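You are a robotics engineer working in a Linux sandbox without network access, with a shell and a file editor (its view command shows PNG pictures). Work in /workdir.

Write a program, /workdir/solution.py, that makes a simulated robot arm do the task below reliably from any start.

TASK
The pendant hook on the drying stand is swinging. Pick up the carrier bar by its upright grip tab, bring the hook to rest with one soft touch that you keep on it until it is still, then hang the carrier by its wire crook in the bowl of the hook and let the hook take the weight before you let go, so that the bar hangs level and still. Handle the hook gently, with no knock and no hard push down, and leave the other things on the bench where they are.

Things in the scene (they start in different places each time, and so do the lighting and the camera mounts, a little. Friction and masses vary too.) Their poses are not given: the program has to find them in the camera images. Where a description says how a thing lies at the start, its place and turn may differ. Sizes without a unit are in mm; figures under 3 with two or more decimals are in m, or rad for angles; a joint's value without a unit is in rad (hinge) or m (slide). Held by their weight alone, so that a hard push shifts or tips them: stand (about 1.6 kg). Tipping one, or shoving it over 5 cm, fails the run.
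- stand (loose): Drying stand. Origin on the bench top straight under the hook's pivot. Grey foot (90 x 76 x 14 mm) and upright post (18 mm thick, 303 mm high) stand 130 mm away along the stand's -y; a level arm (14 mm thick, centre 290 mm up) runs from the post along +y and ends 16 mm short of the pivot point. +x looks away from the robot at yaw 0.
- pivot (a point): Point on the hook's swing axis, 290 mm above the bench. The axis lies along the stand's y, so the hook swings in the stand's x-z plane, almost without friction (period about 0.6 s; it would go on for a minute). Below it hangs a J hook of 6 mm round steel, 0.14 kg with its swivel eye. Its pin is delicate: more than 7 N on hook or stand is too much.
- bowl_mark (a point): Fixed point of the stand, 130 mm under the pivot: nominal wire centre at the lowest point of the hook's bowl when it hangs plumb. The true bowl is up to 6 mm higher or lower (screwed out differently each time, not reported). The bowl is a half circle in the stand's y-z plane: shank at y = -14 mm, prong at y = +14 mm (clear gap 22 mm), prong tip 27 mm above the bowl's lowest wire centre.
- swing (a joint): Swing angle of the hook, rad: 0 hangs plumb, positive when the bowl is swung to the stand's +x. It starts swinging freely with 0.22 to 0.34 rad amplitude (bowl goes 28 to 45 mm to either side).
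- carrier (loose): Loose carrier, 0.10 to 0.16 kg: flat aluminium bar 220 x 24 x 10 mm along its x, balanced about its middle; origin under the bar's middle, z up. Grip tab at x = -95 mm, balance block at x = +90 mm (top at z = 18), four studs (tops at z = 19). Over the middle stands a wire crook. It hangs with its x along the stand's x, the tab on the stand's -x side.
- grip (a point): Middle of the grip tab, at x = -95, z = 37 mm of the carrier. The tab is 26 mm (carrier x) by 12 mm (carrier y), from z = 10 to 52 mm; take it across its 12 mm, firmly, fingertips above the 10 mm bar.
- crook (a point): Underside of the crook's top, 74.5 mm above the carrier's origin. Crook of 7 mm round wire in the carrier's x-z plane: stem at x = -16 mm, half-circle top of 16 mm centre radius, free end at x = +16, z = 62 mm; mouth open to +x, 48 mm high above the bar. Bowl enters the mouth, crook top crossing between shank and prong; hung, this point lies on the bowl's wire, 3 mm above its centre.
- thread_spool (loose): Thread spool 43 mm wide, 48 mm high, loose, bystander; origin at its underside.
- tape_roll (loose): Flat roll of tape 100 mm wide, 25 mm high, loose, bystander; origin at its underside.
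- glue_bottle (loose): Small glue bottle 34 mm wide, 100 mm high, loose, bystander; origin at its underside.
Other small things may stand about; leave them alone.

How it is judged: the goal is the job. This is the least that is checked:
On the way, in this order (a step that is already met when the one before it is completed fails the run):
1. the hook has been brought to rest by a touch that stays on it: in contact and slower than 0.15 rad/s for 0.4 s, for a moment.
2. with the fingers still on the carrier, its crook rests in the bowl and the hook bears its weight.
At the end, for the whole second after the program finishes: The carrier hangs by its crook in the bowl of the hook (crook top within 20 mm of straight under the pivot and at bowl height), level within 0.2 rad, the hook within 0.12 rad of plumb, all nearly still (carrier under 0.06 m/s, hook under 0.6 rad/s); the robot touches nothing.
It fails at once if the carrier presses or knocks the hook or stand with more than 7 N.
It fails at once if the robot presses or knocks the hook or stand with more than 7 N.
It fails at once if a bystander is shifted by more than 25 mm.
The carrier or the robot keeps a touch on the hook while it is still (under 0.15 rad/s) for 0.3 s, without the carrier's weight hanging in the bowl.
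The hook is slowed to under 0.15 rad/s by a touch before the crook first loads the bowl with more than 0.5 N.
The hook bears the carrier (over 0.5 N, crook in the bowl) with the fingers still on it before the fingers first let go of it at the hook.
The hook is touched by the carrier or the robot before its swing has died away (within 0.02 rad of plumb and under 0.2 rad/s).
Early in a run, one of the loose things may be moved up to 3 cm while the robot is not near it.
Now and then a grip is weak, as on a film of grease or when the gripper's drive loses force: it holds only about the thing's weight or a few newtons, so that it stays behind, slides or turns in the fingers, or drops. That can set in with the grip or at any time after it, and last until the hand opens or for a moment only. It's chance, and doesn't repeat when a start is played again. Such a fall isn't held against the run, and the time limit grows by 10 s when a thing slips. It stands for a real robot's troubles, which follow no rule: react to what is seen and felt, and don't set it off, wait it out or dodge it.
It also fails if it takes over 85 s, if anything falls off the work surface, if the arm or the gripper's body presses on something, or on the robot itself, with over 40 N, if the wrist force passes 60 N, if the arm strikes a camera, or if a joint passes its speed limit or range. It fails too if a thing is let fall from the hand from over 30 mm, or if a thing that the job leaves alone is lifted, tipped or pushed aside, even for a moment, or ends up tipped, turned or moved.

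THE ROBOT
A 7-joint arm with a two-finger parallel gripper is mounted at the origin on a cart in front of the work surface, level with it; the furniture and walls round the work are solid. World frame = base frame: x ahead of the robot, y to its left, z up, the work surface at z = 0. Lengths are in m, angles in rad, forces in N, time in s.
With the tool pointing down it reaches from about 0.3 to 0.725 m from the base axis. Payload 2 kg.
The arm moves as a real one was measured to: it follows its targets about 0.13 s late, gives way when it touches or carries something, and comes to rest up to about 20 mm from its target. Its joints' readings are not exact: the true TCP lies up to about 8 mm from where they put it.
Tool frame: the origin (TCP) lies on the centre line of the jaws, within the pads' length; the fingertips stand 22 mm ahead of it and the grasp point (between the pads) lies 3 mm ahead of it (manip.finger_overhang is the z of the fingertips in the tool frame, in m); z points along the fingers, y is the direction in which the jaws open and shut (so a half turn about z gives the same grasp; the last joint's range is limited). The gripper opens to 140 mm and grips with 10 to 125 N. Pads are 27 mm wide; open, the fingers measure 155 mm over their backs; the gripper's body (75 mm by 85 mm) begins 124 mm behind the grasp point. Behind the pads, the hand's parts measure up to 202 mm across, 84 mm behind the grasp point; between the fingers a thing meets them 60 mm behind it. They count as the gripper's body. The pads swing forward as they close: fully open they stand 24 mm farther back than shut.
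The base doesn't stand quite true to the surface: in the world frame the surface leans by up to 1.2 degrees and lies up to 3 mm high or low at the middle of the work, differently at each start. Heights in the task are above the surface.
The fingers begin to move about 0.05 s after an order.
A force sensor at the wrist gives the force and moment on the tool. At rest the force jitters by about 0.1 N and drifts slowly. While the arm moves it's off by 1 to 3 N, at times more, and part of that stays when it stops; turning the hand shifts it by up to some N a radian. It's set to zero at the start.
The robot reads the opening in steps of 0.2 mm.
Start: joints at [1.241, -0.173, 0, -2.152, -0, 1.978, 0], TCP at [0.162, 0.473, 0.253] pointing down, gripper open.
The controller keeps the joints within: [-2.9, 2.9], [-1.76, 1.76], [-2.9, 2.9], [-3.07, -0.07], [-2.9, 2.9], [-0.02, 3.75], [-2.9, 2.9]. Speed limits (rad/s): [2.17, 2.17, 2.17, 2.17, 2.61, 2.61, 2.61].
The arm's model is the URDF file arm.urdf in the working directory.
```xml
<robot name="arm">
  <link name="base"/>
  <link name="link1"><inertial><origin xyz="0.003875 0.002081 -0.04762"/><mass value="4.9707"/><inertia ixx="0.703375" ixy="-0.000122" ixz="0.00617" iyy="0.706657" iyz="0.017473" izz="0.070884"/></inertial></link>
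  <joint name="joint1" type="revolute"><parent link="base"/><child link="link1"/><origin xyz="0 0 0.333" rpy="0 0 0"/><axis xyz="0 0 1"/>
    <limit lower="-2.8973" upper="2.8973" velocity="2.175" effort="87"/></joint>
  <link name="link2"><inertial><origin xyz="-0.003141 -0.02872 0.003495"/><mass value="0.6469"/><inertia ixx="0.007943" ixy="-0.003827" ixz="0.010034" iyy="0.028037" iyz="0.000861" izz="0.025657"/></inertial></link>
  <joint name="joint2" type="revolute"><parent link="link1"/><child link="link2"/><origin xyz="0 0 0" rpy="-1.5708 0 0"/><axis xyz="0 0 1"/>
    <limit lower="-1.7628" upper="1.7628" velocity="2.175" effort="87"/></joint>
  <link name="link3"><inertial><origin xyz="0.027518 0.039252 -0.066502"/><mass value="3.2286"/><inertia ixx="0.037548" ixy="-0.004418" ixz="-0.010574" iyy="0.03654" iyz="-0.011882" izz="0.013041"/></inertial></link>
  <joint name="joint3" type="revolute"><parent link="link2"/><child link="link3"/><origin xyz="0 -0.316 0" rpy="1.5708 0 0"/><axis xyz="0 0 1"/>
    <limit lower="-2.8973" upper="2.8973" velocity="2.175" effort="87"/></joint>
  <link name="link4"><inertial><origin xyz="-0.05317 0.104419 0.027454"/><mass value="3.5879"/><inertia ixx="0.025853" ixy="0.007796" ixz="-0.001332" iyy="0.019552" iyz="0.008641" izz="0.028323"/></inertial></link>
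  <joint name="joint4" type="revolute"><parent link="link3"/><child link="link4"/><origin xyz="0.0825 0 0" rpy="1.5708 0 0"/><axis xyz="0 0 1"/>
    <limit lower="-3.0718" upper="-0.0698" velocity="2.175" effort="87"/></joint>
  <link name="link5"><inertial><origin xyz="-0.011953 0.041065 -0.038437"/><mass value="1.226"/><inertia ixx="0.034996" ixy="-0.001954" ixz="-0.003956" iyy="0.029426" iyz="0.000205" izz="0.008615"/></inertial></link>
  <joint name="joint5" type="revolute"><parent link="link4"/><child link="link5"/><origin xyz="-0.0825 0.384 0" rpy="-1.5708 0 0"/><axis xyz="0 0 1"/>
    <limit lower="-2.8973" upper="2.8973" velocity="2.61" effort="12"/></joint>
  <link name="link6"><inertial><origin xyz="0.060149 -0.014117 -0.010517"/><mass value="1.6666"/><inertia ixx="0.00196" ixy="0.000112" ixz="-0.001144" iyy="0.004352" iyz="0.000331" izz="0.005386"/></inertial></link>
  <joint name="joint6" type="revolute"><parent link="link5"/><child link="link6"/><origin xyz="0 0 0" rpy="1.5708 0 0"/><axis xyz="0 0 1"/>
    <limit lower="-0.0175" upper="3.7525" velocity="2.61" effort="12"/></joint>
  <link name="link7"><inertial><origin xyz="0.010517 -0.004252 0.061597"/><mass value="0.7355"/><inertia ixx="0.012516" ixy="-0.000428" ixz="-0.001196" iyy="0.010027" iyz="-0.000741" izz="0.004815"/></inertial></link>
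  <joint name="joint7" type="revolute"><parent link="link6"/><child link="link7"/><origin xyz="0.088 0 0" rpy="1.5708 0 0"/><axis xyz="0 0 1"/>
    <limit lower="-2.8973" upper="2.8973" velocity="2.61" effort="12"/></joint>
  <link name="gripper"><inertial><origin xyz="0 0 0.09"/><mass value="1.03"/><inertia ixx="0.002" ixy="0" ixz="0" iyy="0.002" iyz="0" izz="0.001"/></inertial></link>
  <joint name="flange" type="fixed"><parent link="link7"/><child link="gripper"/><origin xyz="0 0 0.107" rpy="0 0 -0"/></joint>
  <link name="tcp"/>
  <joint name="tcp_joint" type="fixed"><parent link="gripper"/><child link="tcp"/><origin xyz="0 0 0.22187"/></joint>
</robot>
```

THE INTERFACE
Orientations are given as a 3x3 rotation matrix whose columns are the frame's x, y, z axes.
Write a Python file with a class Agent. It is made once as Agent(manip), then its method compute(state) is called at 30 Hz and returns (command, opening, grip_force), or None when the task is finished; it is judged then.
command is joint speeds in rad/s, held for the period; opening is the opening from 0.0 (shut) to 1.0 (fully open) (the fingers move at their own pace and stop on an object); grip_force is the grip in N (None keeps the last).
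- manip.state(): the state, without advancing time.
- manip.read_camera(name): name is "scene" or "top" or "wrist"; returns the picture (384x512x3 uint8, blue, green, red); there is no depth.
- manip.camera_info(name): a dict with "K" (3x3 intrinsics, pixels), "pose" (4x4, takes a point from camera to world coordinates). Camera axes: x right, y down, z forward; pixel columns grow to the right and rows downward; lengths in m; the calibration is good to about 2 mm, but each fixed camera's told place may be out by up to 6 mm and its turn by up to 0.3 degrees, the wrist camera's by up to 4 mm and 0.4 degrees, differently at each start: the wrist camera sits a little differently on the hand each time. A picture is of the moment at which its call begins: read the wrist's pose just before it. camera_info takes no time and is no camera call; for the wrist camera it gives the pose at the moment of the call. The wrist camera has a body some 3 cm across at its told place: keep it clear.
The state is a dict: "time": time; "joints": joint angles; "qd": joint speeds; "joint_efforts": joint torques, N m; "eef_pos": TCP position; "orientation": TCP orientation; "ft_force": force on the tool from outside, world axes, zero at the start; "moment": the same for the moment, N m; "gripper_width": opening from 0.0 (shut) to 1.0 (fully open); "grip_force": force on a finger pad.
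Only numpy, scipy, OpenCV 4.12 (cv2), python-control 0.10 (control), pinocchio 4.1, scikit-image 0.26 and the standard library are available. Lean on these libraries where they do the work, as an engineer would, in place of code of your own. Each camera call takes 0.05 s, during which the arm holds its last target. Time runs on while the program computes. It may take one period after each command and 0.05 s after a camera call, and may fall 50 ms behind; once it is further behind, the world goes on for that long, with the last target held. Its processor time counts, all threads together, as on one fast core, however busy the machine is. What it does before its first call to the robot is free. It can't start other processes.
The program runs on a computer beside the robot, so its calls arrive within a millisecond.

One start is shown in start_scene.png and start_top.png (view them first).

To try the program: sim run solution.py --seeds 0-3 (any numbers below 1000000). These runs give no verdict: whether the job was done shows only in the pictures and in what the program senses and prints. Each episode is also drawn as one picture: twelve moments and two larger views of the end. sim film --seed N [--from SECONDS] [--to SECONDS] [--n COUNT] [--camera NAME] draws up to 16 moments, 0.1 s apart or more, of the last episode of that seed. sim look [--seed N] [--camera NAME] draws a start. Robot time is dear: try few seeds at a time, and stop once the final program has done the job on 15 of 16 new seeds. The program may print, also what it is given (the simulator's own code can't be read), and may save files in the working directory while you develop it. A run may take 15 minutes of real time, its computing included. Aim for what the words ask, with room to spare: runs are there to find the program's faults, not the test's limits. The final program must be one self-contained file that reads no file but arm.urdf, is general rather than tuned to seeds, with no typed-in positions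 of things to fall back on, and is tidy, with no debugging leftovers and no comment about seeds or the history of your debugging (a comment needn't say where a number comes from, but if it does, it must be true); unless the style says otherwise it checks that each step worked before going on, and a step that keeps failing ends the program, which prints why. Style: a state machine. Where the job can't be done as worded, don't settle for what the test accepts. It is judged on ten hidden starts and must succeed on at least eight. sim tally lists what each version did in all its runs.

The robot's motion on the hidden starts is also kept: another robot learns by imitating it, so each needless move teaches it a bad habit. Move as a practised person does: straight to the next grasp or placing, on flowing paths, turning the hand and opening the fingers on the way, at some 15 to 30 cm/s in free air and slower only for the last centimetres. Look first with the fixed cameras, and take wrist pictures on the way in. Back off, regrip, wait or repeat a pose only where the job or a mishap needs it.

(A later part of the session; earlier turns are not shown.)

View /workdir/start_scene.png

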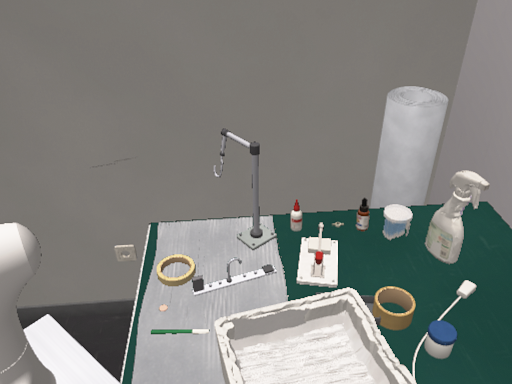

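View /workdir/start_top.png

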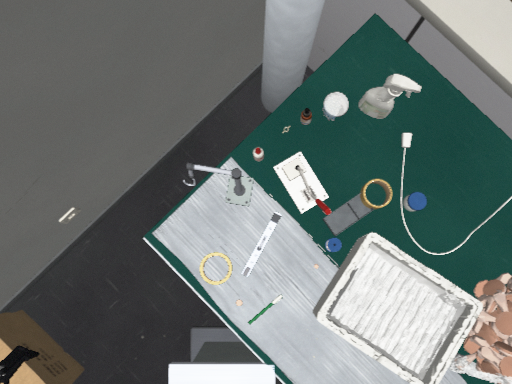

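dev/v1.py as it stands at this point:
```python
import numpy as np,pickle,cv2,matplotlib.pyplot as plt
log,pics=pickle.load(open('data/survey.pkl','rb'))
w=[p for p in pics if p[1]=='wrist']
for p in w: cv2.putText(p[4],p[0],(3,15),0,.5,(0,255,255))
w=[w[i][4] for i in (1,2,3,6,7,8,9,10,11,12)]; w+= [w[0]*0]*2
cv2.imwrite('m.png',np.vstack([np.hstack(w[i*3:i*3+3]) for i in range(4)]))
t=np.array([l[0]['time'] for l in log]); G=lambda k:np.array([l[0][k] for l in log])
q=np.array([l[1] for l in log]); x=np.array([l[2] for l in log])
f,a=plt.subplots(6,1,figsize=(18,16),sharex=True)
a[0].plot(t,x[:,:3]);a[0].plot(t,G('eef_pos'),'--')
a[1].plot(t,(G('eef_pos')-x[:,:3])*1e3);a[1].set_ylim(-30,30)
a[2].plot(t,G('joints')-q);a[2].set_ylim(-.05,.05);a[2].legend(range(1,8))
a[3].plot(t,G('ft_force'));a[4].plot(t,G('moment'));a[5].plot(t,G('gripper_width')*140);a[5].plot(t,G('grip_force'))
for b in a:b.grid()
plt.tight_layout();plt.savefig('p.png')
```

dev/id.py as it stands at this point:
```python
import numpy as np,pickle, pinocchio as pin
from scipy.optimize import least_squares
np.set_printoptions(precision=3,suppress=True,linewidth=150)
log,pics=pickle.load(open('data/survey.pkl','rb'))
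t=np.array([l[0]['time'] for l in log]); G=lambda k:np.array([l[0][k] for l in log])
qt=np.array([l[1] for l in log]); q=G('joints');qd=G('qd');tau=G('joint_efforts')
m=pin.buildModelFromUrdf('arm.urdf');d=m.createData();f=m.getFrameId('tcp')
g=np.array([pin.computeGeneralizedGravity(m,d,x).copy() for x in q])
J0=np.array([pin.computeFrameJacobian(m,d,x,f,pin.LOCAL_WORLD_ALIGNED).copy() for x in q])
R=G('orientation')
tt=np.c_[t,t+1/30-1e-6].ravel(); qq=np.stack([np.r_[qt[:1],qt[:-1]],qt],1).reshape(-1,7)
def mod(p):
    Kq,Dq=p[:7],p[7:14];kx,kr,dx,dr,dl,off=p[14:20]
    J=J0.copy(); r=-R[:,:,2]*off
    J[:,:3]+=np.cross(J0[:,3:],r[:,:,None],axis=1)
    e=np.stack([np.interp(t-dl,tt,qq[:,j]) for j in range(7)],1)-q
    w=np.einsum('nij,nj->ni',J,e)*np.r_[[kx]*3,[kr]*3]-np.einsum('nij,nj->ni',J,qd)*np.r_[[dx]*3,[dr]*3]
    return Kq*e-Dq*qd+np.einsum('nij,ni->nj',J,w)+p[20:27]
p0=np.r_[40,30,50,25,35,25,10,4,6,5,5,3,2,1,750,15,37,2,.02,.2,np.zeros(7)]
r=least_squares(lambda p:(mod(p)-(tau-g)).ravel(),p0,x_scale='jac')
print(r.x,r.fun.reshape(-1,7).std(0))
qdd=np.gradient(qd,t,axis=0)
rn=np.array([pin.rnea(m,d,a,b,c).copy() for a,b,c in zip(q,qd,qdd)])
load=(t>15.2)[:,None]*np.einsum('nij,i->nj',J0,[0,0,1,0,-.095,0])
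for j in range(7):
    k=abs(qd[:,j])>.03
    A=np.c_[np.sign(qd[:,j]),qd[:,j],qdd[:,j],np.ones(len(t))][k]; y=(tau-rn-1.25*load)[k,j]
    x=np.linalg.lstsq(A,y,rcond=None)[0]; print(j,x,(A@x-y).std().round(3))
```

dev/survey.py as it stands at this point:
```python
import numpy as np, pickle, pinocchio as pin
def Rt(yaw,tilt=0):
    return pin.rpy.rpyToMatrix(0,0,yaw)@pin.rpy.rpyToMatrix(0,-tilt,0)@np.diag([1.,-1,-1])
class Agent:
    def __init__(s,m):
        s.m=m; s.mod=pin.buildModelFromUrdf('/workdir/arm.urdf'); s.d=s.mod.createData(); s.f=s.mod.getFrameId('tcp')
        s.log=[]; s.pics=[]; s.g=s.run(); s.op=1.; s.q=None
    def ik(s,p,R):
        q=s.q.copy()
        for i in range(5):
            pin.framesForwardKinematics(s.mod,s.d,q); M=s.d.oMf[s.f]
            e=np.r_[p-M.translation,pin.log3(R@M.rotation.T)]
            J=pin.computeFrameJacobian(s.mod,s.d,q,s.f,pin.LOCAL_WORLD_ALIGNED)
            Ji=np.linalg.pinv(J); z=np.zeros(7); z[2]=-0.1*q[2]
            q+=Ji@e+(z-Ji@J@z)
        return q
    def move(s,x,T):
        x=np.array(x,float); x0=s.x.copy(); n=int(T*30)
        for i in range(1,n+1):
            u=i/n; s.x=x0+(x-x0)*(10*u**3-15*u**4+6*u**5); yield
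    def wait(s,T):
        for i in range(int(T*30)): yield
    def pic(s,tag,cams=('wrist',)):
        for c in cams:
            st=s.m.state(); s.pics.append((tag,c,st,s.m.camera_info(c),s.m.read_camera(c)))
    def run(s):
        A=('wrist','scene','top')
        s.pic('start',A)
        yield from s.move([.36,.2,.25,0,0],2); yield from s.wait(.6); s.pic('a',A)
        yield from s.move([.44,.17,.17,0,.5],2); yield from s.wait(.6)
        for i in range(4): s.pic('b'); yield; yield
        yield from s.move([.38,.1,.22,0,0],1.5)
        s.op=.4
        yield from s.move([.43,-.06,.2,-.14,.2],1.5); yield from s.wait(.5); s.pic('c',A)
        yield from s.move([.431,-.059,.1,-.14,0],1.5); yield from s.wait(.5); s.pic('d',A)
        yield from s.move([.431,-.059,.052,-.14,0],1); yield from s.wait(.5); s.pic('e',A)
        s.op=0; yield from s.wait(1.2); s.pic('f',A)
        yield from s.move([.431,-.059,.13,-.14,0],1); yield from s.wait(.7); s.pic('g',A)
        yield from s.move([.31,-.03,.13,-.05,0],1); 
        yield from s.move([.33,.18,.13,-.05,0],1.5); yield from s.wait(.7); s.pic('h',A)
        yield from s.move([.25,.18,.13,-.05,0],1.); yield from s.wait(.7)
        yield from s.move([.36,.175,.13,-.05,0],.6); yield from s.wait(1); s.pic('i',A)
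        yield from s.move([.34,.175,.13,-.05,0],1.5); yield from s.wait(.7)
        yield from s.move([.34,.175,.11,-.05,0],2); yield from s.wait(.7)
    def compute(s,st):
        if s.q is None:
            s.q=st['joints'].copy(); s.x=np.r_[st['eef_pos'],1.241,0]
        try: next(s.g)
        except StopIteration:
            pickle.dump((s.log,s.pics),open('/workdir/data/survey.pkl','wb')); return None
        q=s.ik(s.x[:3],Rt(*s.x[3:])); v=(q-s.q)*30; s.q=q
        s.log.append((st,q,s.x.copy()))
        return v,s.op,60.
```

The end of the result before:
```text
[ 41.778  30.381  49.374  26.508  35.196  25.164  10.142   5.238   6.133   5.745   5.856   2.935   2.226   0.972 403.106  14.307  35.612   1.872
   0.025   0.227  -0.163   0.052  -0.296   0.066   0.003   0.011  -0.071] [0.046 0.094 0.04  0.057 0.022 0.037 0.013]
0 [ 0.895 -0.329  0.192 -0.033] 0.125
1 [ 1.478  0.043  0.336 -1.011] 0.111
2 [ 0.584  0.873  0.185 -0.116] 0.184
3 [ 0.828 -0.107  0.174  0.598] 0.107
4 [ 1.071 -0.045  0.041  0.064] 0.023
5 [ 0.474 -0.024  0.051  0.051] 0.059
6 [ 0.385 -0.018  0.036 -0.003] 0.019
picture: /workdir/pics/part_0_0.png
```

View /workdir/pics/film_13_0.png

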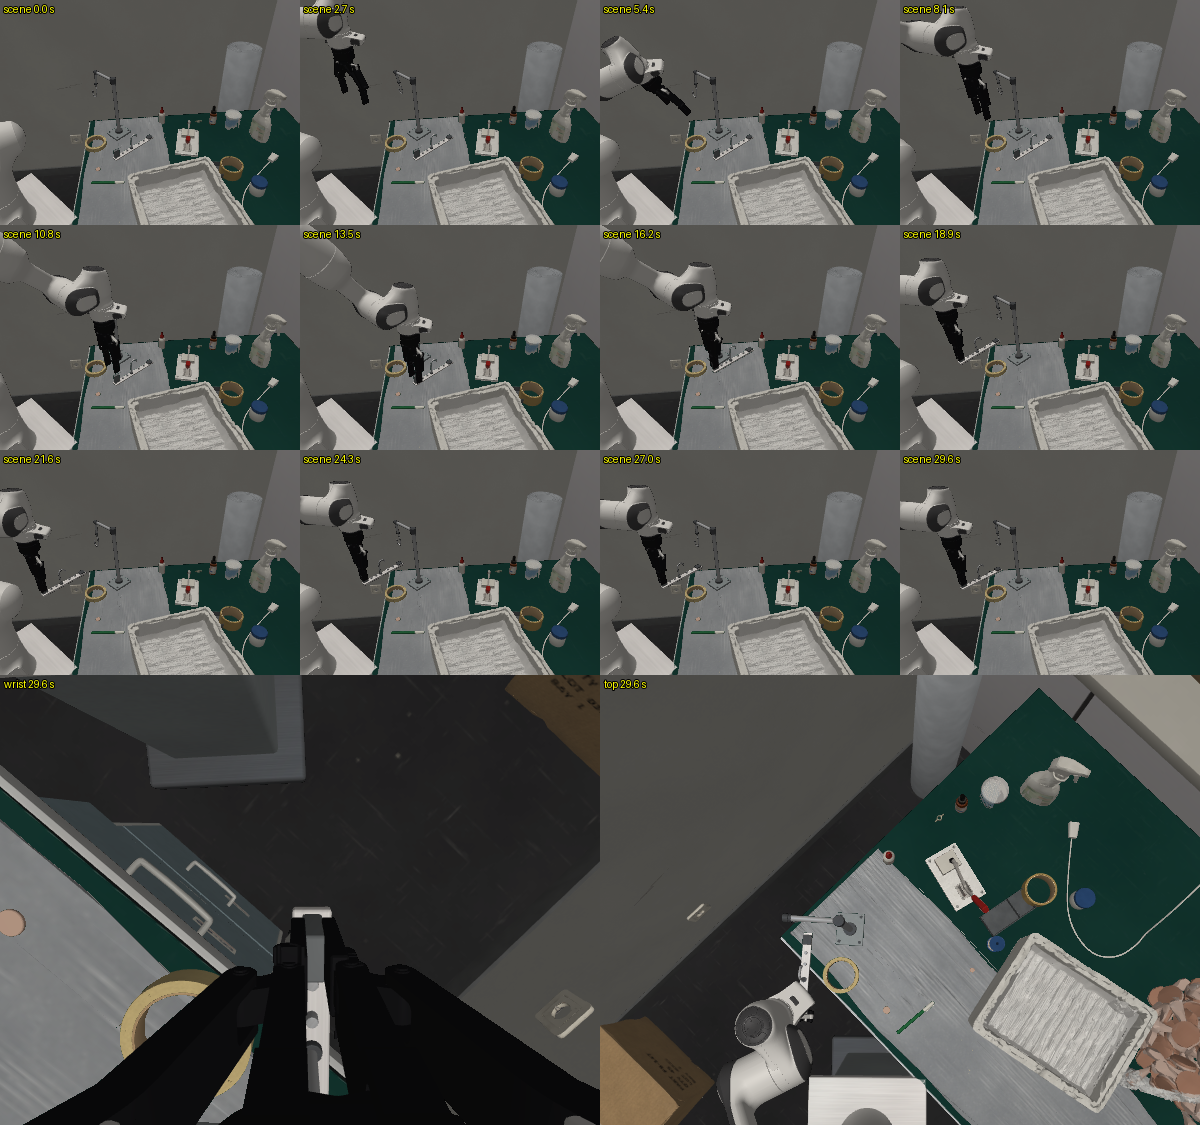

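```bash
cd /workdir; cat > dev/id2.py <<'E'
import numpy as np,pickle, pinocchio as pin
from scipy.optimize import least_squares
np.set_printoptions(precision=3,suppress=True,linewidth=150)
log,pics=pickle.load(open('data/survey.pkl','rb'))
t=np.array([l[0]['time'] for l in log]); G=lambda k:np.array([l[0][k] for l in log])
qt=np.array([l[1] for l in log]); q=G('joints');qd=G('qd');tau=G('joint_efforts')
m=pin.buildModelFromUrdf('arm.urdf');d=m.createData();f=m.getFrameId('gripper')
g=np.array([pin.computeGeneralizedGravity(m,d,x).copy() for x in q])
J=np.array([pin.computeFrameJacobian(m,d,x,f,pin.LOCAL_WORLD_ALIGNED).copy() for x in q])
tt=np.c_[t,t+1/30-1e-6].ravel(); qq=np.stack([np.r_[qt[:1],qt[:-1]],qt],1).reshape(-1,7)
qdd=np.gradient(qd,t,axis=0)
def grav(gv):
    m.gravity.linear=gv; return np.array([pin.computeGeneralizedGravity(m,d,x).copy() for x in q])
gx=grav(np.array([9.81,0,0]));gy=grav(np.array([0,9.81,0]));grav(np.array([0,0,-9.81]))
def mod(p):
    Kq,Dq=p[:7],p[7:14];kx,kr,dx,dr,dl=p[14:19]
    e=np.stack([np.interp(t-dl,tt,qq[:,j]) for j in range(7)],1)-q
    w=np.einsum('nij,nj->ni',J,e)*np.r_[[kx]*3,[kr]*3]-np.einsum('nij,nj->ni',J,qd)*np.r_[[dx]*3,[dr]*3]
    return Kq*e-Dq*qd+np.einsum('nij,ni->nj',J,w)+p[19]*gx+p[20]*gy+p[21]*J[:,2]+p[22]*g
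p0=np.r_[40,30,50,25,35,25,10,4,6,5,5,3,2,1,400,15,37,2,.02,0,0,0,0]
r=least_squares(lambda p:(mod(p)-(tau-g)).ravel(),p0,x_scale='jac')
print(r.x,r.fun.reshape(-1,7).std(0)); p=r.x
rn=np.array([pin.rnea(m,d,a,b,c).copy() for a,b,c in zip(q,qd,qdd)])+p[19]*gx+p[20]*gy
load=(t>15.2)[:,None]*np.einsum('nij,i->nj',J,[0,0,1,0,-.095,0])
for j in range(7):
    k=abs(qd[:,j])>.03
    A=np.c_[np.sign(qd[:,j]),qd[:,j],qdd[:,j],np.ones(len(t))][k]; y=(tau-rn-1.25*load)[k,j]
    x=np.linalg.lstsq(A,y,rcond=None)[0]; print(j,x,(A@x-y).std().round(3), J[k,2,j].mean().round(3))
import matplotlib.pyplot as plt
fig,a=plt.subplots(2,4,figsize=(18,9))
for j in range(7): a.flat[j].scatter(qd[:,j],(tau-rn-1.25*load-qdd*np.r_[.2,.3,.2,.2,.04,.05,.04])[:,j],c=t,s=6); a.flat[j].grid()
plt.tight_layout();plt.savefig('p.png')
E
python3 dev/id2.py
```

View /workdir/p.png

```text
[ 39.714  29.487  48.702  25.269  34.994  25.023   9.993   4.968   5.912   5.355   5.634   2.904   2.196   0.981 404.521  14.472  36.292   1.915
   0.025  -0.005   0.011  -0.225   0.005] [0.031 0.044 0.04  0.047 0.018 0.03  0.016]
0 [ 0.887 -0.373  0.189  0.131] 0.142 0.0
1 [ 1.41   0.155  0.332 -1.046] 0.131 -0.396
2 [0.59  0.827 0.191 0.159] 0.199 0.001
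3 [ 0.802 -0.031  0.174  0.574] 0.13 0.442
4 [ 1.073 -0.051  0.036  0.063] 0.02 0.003
5 [ 0.476 -0.025  0.047  0.045] 0.06 0.094
6 [ 0.385 -0.018  0.036 -0.004] 0.019 0.0
```

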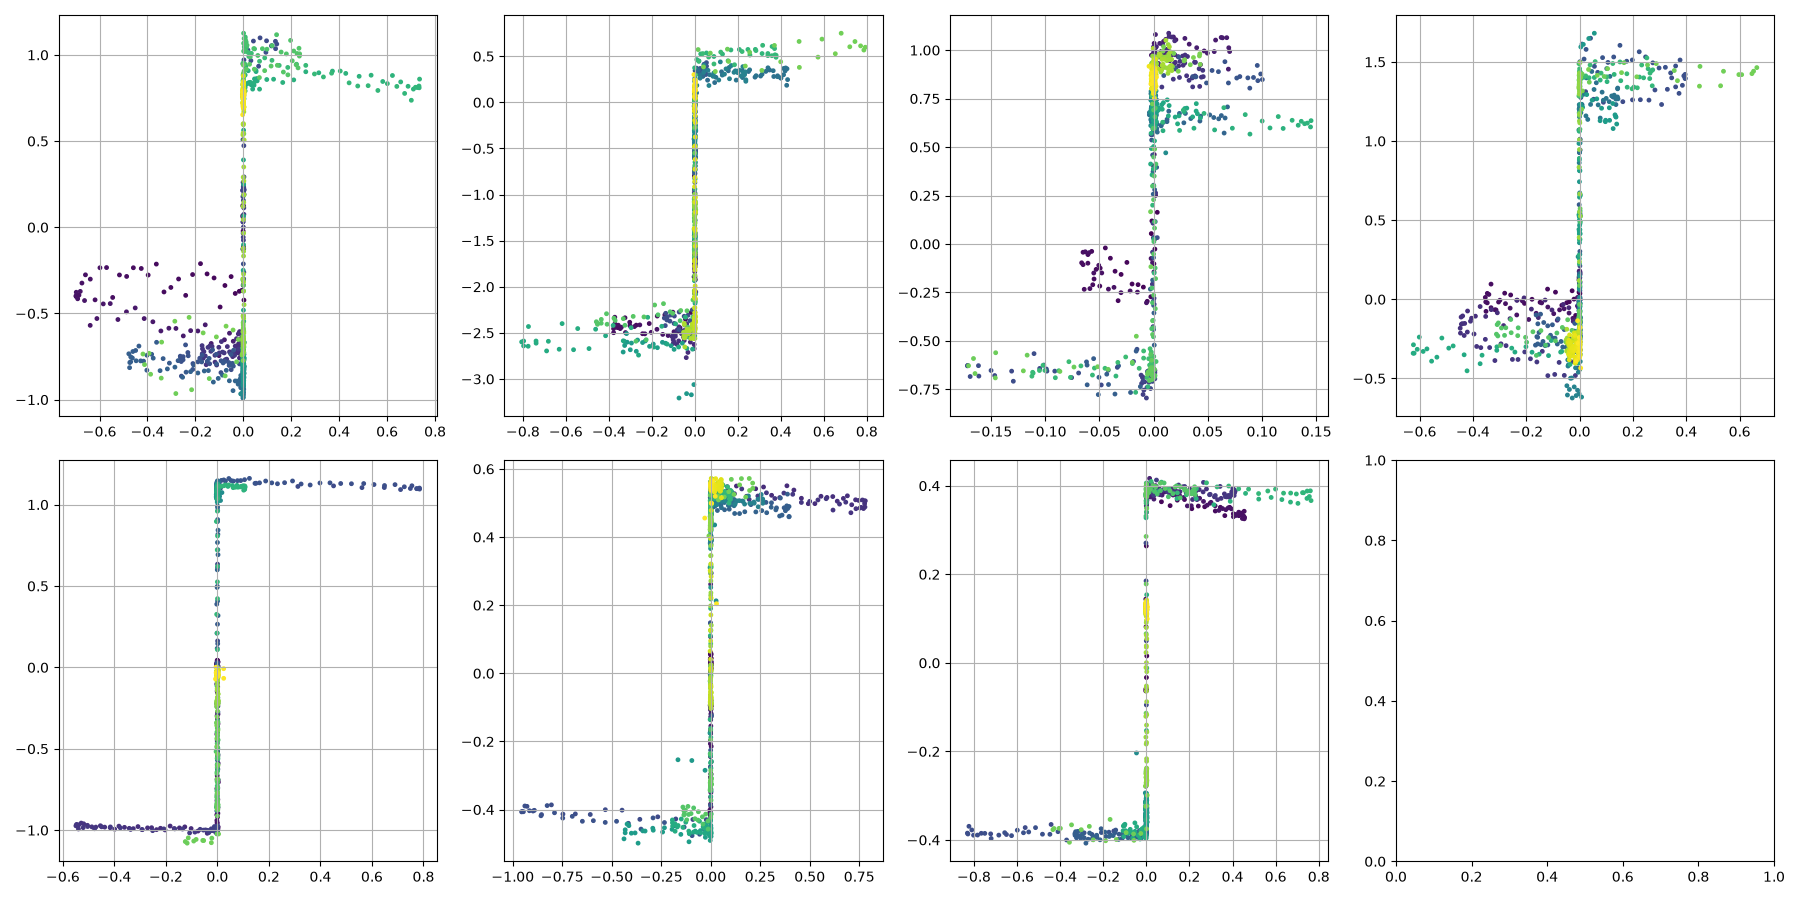

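```bash
cd /workdir; mkdir -p src; cat > src/a_head.py <<'E'
"""Still a swinging hook with one touch and hang the carrier on it.

The stand and the carrier are found by fitting their edge models to the camera pictures. The crook is
threaded into the hook in step with the swing, so that its stem meets the bowl near the far turning point
and stays on it. The hook is then eased back to plumb and the carrier lowered until the wrist feels the
hook take its weight. Agent, at the end of the file, is the state machine.
"""
import os
from collections import deque, namedtuple

import cv2
import numpy as np
import pinocchio as pin
from scipy import ndimage
from scipy.interpolate import BSpline, CubicSpline
from scipy.optimize import least_squares
from scipy.spatial.transform import Rotation

cv2.setNumThreads(1)

DT = 1 / 30
MM = 1e-3
EX, EY, EZ = np.eye(3)


# ---------------------------------------------------------------- geometry

def pose(p=(0, 0, 0), yaw=0.0, pitch=0.0, roll=0.0):
    T = np.eye(4)
    T[:3, :3] = pin.rpy.rpyToMatrix(float(roll), float(pitch), float(yaw))
    T[:3, 3] = p
    return T


def inv(T):
    out = np.eye(4)
    out[:3, :3] = T[:3, :3].T
    out[:3, 3] = -T[:3, :3].T @ T[:3, 3]
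    return out


def apply(T, points):
    return points @ T[:3, :3].T + T[:3, 3]


def nudge(T, d):
    """T moved by d = (shift, rotation vector), both in T's own axes."""
    D = np.eye(4)
    D[:3, :3] = pin.exp3(np.asarray(d[3:], float))
    D[:3, 3] = d[:3]
    return T @ D


def offset(A, B):
    """The d for which nudge(A, d) is B."""
    D = inv(A) @ B
    return np.r_[D[:3, 3], pin.log3(D[:3, :3])]


def yaw_of(T):
    return np.arctan2(T[1, 0], T[0, 0])


def wrap(angle):
    return (angle + np.pi) % (2 * np.pi) - np.pi


def unit(v):
    return v / np.maximum(np.linalg.norm(v, axis=-1, keepdims=True), 1e-12)


def ease(u):
    """Minimum-jerk progress from 0 to 1."""
    u = np.clip(u, 0.0, 1.0)
    return u ** 3 * (10 - 15 * u + 6 * u * u)


def segment_distance(points, a, b):
    """Distances from points (..., 3) to the segments a[i]-b[i]; the last axis is i."""
    ab = b - a
    along = points @ ab.T - (a * ab).sum(1)
    length2 = np.maximum((ab * ab).sum(1), 1e-12)
    u = np.clip(along / length2, 0, 1)
    to_a = (points * points).sum(-1)[..., None] - 2 * points @ a.T + (a * a).sum(1)
    return np.sqrt(np.maximum(to_a - 2 * u * along + u * u * length2, 1e-12))

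E
cat > src/b_arm.py <<'E'

# ---------------------------------------------------------------- arm

class Arm:
    """Makes the tool follow a timed reference.

    The arm pulls towards its target through joint and flange springs, against damping and dry friction
    (the figures below are fitted to its logged torques). The target is therefore put ahead of the
    reference by the spring stretch that the wanted motion takes.
    """
    JOINT_K = np.array([40, 30, 50, 25, 35, 25, 10.0])
    JOINT_D = np.array([5, 6, 5.4, 5.6, 2.9, 2.2, 1.0])
    FLANGE_K = np.array([400, 400, 400, 15, 15, 15.0])
    FLANGE_D = np.array([37, 37, 37, 2, 2, 2.0])
    ROTOR = np.array([0.19, 0.3, 0.19, 0.17, 0.04, 0.05, 0.04])
    FRICTION = np.array([0.82, 1.4, 0.72, 0.8, 1.06, 0.47, 0.38])
    BIAS = np.array([0.08, -1.05, 0.1, 0.57, 0.06, 0.05, 0.0])
    LOW = np.array([-2.9, -1.76, -2.9, -3.07, -2.9, -0.02, -2.9]) + 0.02
    HIGH = np.array([2.9, 1.76, 2.9, -0.07, 2.9, 3.75, 2.9]) - 0.02
    MAX_SPEED = 1.9
    DELAY = 0.025

    def __init__(self):
        here = os.path.join(os.path.dirname(os.path.abspath(__file__)), "arm.urdf")
        self.model = pin.buildModelFromUrdf(here if os.path.exists(here) else "arm.urdf")
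        self.data = self.model.createData()
        self.tcp = self.model.getFrameId("tcp")
        self.flange = self.model.getFrameId("gripper")
        self.target = self.q_ref = self.last_time = None
        self.integral = np.zeros(7)
        self.slide = np.zeros(7)
        self.load = 0.0

    def jacobian(self, q, frame):
        return pin.computeFrameJacobian(self.model, self.data, q, frame, pin.LOCAL_WORLD_ALIGNED)

    def ik(self, T, q, steps=2):
        """Joints for tool pose T with the elbow kept upright (joint 3 at zero)."""
        q = q.copy()
        for _ in range(steps):
            J = np.vstack([self.jacobian(q, self.tcp), np.eye(7)[2]])
            now = self.data.oMf[self.tcp]
            error = np.r_[T[:3, 3] - now.translation, pin.log3(T[:3, :3] @ now.rotation.T), -q[2]]
            step = np.linalg.solve(J.T @ J + 1e-6 * np.eye(7), J.T @ error)
            q = np.clip(q + step / max(1.0, abs(step).max() / 0.4), self.LOW, self.HIGH)
        return q

    def limbs(self, q):
        """Elbow, wrist and last joint."""
        pin.forwardKinematics(self.model, self.data, q)
        return [self.data.oMi[i].translation.copy() for i in (4, 5, 7)]

    def command(self, state, reference, pause=0.0):
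        """Joint speeds for one period; `pause` is how long the target will stand still after it."""
        t, q, qd = state["time"], state["joints"], state["qd"]
        if self.target is None:
            self.target, self.q_ref, self.last_time = q.copy(), q.copy(), t
        dt, self.last_time = min(t - self.last_time, 0.15), t
        self.q_ref = self.ik(reference(t), self.q_ref, 3)
        ahead, h = t + self.DELAY + (DT + pause) / 2, 0.04
        q0 = self.ik(reference(ahead - h), self.q_ref)
        q1 = self.ik(reference(ahead), q0)
        q2 = self.ik(reference(ahead + h), q1)
        speed, accel = (q2 - q0) / (2 * h), np.clip((q2 - 2 * q1 + q0) / h ** 2, -8, 8)

        error = self.q_ref - q
        sizeable = error - np.clip(error, -0.0006, 0.0006)
        J = self.jacobian(q, self.flange)
        K = np.diag(self.JOINT_K) + J.T @ (self.FLANGE_K[:, None] * J)
        D = np.diag(self.JOINT_D) + J.T @ (self.FLANGE_D[:, None] * J)
        M = pin.crba(self.model, self.data, q)
        M = np.triu(M) + np.triu(M, 1).T + np.diag(self.ROTOR)
        self.integral = np.clip(self.integral + 3.0 * dt * K @ np.clip(sizeable, -0.01, 0.01),
                                -0.6 * self.FRICTION, 0.6 * self.FRICTION)
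        wish = speed + 5.0 * sizeable
        self.slide += np.minimum(1.0, abs(wish) / 0.015) * 0.7 * (np.sign(wish) - self.slide)
        lever = 0.095 * state["orientation"][:, 0]
        torque = (M @ accel + D @ speed + 0.9 * self.FRICTION * self.slide + self.BIAS + self.integral
                  + self.load * J.T @ np.r_[EZ, np.cross(lever, EZ)])
        goal = q1 + np.linalg.solve(K, torque) + 0.6 * np.clip(error, -0.03, 0.03)
        step = np.clip(goal, self.LOW - 0.015, self.HIGH + 0.015) - self.target
        step /= max(1.0, abs(step).max() / (self.MAX_SPEED * DT))
        self.target += step
        return step / DT

E
cat > dev/armsim.py <<'E'
import numpy as np, pinocchio as pin
class Sim:
    def __init__(s,q,fs=1.,bias=None):
        s.m=pin.buildModelFromUrdf('/workdir/arm.urdf');s.d=s.m.createData();s.m.gravity.linear=np.zeros(3)
        s.q=q.copy();s.v=np.zeros(7);s.t=0;s.tg=q.copy();s.hist=[q.copy()]*8
        s.F=np.array([.85,1.42,.75,.8,1.07,.475,.385])*fs; s.b=np.array([.08,-1.05,.1,.57,.06,.05,0])+(0 if bias is None else bias); s.f=np.zeros(7)
    def state(s):
        pin.framesForwardKinematics(s.m,s.d,s.q);M=s.d.oMf[s.m.getFrameId('tcp')]
        return dict(time=s.t,joints=s.q.copy(),qd=s.v.copy(),eef_pos=M.translation.copy(),orientation=M.rotation.copy())
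    def step(s,v,T):
        h=1/900
        for i in range(round(T/h)):
            s.tg=s.tg+v*h; s.hist=s.hist[1:]+[s.tg]
            J=pin.computeFrameJacobian(s.m,s.d,s.q,s.m.getFrameId('gripper'),pin.LOCAL_WORLD_ALIGNED)
            K=np.diag([40,30,50,25,35,25,10])+J.T@np.diag([400]*3+[15]*3)@J; D=np.diag([5,6,5.4,5.6,2.9,2.2,1])+J.T@np.diag([37]*3+[2]*3)@J
            M=pin.crba(s.m,s.d,s.q);M=np.triu(M)+np.triu(M,1).T+np.diag([.19,.3,.19,.17,.04,.05,.04])
            tau=K@(s.hist[0]-s.q)-D@s.v-s.b-pin.nonLinearEffects(s.m,s.d,s.q,s.v)
            A=np.linalg.inv(M)*h; v1=s.v+A@(tau+s.f)
            for it in range(3):
                for j in range(7):
                    n=min(max(s.f[j]-v1[j]/A[j,j],-s.F[j]),s.F[j]); v1+=A[:,j]*(n-s.f[j]); s.f[j]=n
            s.v=v1;s.q=s.q+h*v1;s.t+=h
E
cat > dev/t1.py <<'E'
import sys;sys.path.insert(0,'dev')
__file__='/workdir/x.py'
exec(open('src/a_head.py').read()+open('src/b_arm.py').read())
from armsim import Sim
import matplotlib.pyplot as plt
W=[(0,[.162,.473,.253,1.241,0]),(2.2,[.42,-.06,.12,-.3,.15]),(3.2,[.43,-.06,.04,-.3,.15]),(3.7,None),(4.5,[.40,-.06,.15,-.3,.15]),(6,[.36,.17,.15,0,.15]),(6.6,None),(7.0,[.36,.174,.16,0,.15]),(7.5,None),(8.25,[.455,.174,.16,0,.15]),(9.2,None),(10.7,[.43,.174,.135,0,.15]),(12,[.43,.174,.125,0,.15]),(13,None)]
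for i,(t,x) in enumerate(W): W[i]=(t,np.array(x) if x is not None else W[i-1][1])
def ref(t):
    x=W[0][1]+sum((b[1]-a[1])*ease((t-a[0])/(b[0]-a[0])) for a,b in zip(W,W[1:]))
    return pose(x[:3],x[3],-x[4],np.pi)
f,a=plt.subplots(4,3,figsize=(20,13))
for k,(fs,b) in enumerate([(1,0),(.8,np.r_[.2,.3,-.2,-.2,.1,.1,0]),(1.2,-np.r_[.2,.3,-.2,-.2,.1,.1,0])]):
    S=Sim(np.array([1.241,-.1737,0,-2.1528,0,1.9783,0]),fs,b);A=Arm();L=[];n=0
    while S.t<13:
        st=S.state();n+=1;p=.1 if (n%8==0 and 4.5<S.t<7.3) else 0
        v=A.command(st,ref,p);T=ref(S.t);L.append(np.r_[S.t,(st['eef_pos']-T[:3,3])*1e3,pin.log3(st['orientation']@T[:3,:3].T)*1e3,v,S.v]);S.step(v,DT);S.step(0*v,p)
    L=np.array(L);a[0,k].plot(L[:,0],L[:,1:4]);a[1,k].plot(L[:,0],L[:,4:7]);a[2,k].plot(L[:,0],L[:,7:14]);a[3,k].plot(L[:,0],L[:,14:])
for b in a.flat:b.grid()
plt.tight_layout();plt.savefig('p.png')
E
python3 dev/t1.py
```

View /workdir/p.png

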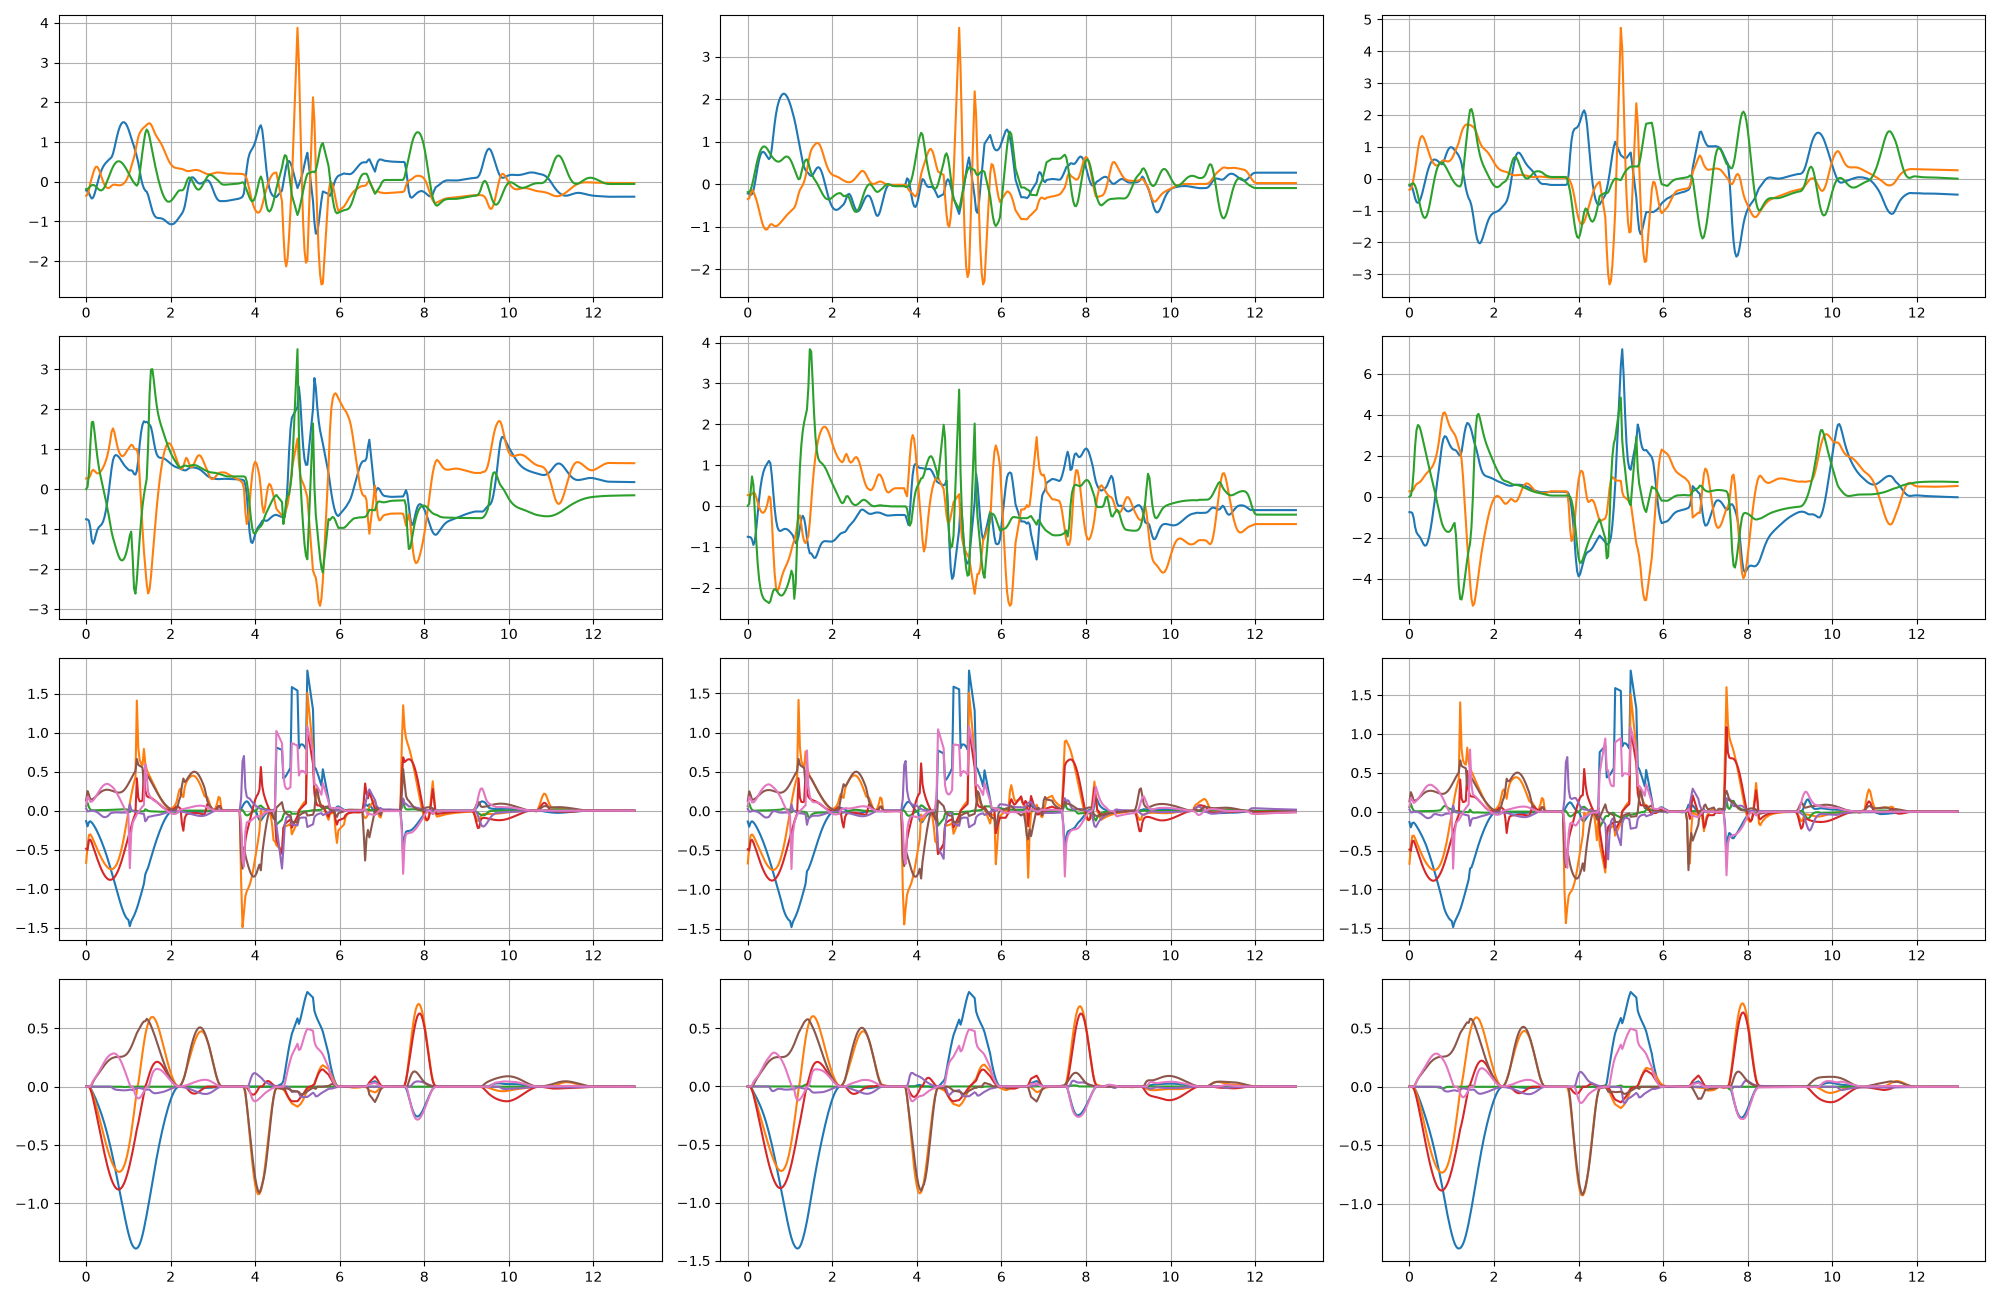

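```bash
cd /workdir; sed -e 's/s0.pkl/s1.pkl/' -e '$d' dev/tri.py > dev/tri1.py; echo 'print(tri((226,130),(198,162.7)),tri((257.3,148),(244.7,170)),tri((205,267),(243,244)),tri((279,264),(282,197)))' >> dev/tri1.py; python3 dev/tri1.py
```

```text
(array([0.6795, 0.0463, 0.2901]), np.float64(0.0032)) (array([ 0.6597, -0.0723,  0.289 ]), np.float64(0.0044)) (array([ 0.4715, -0.059 ,  0.0329]), np.float64(0.0054)) (array([ 0.6127, -0.1812,  0.0135]), np.float64(0.0041))
```

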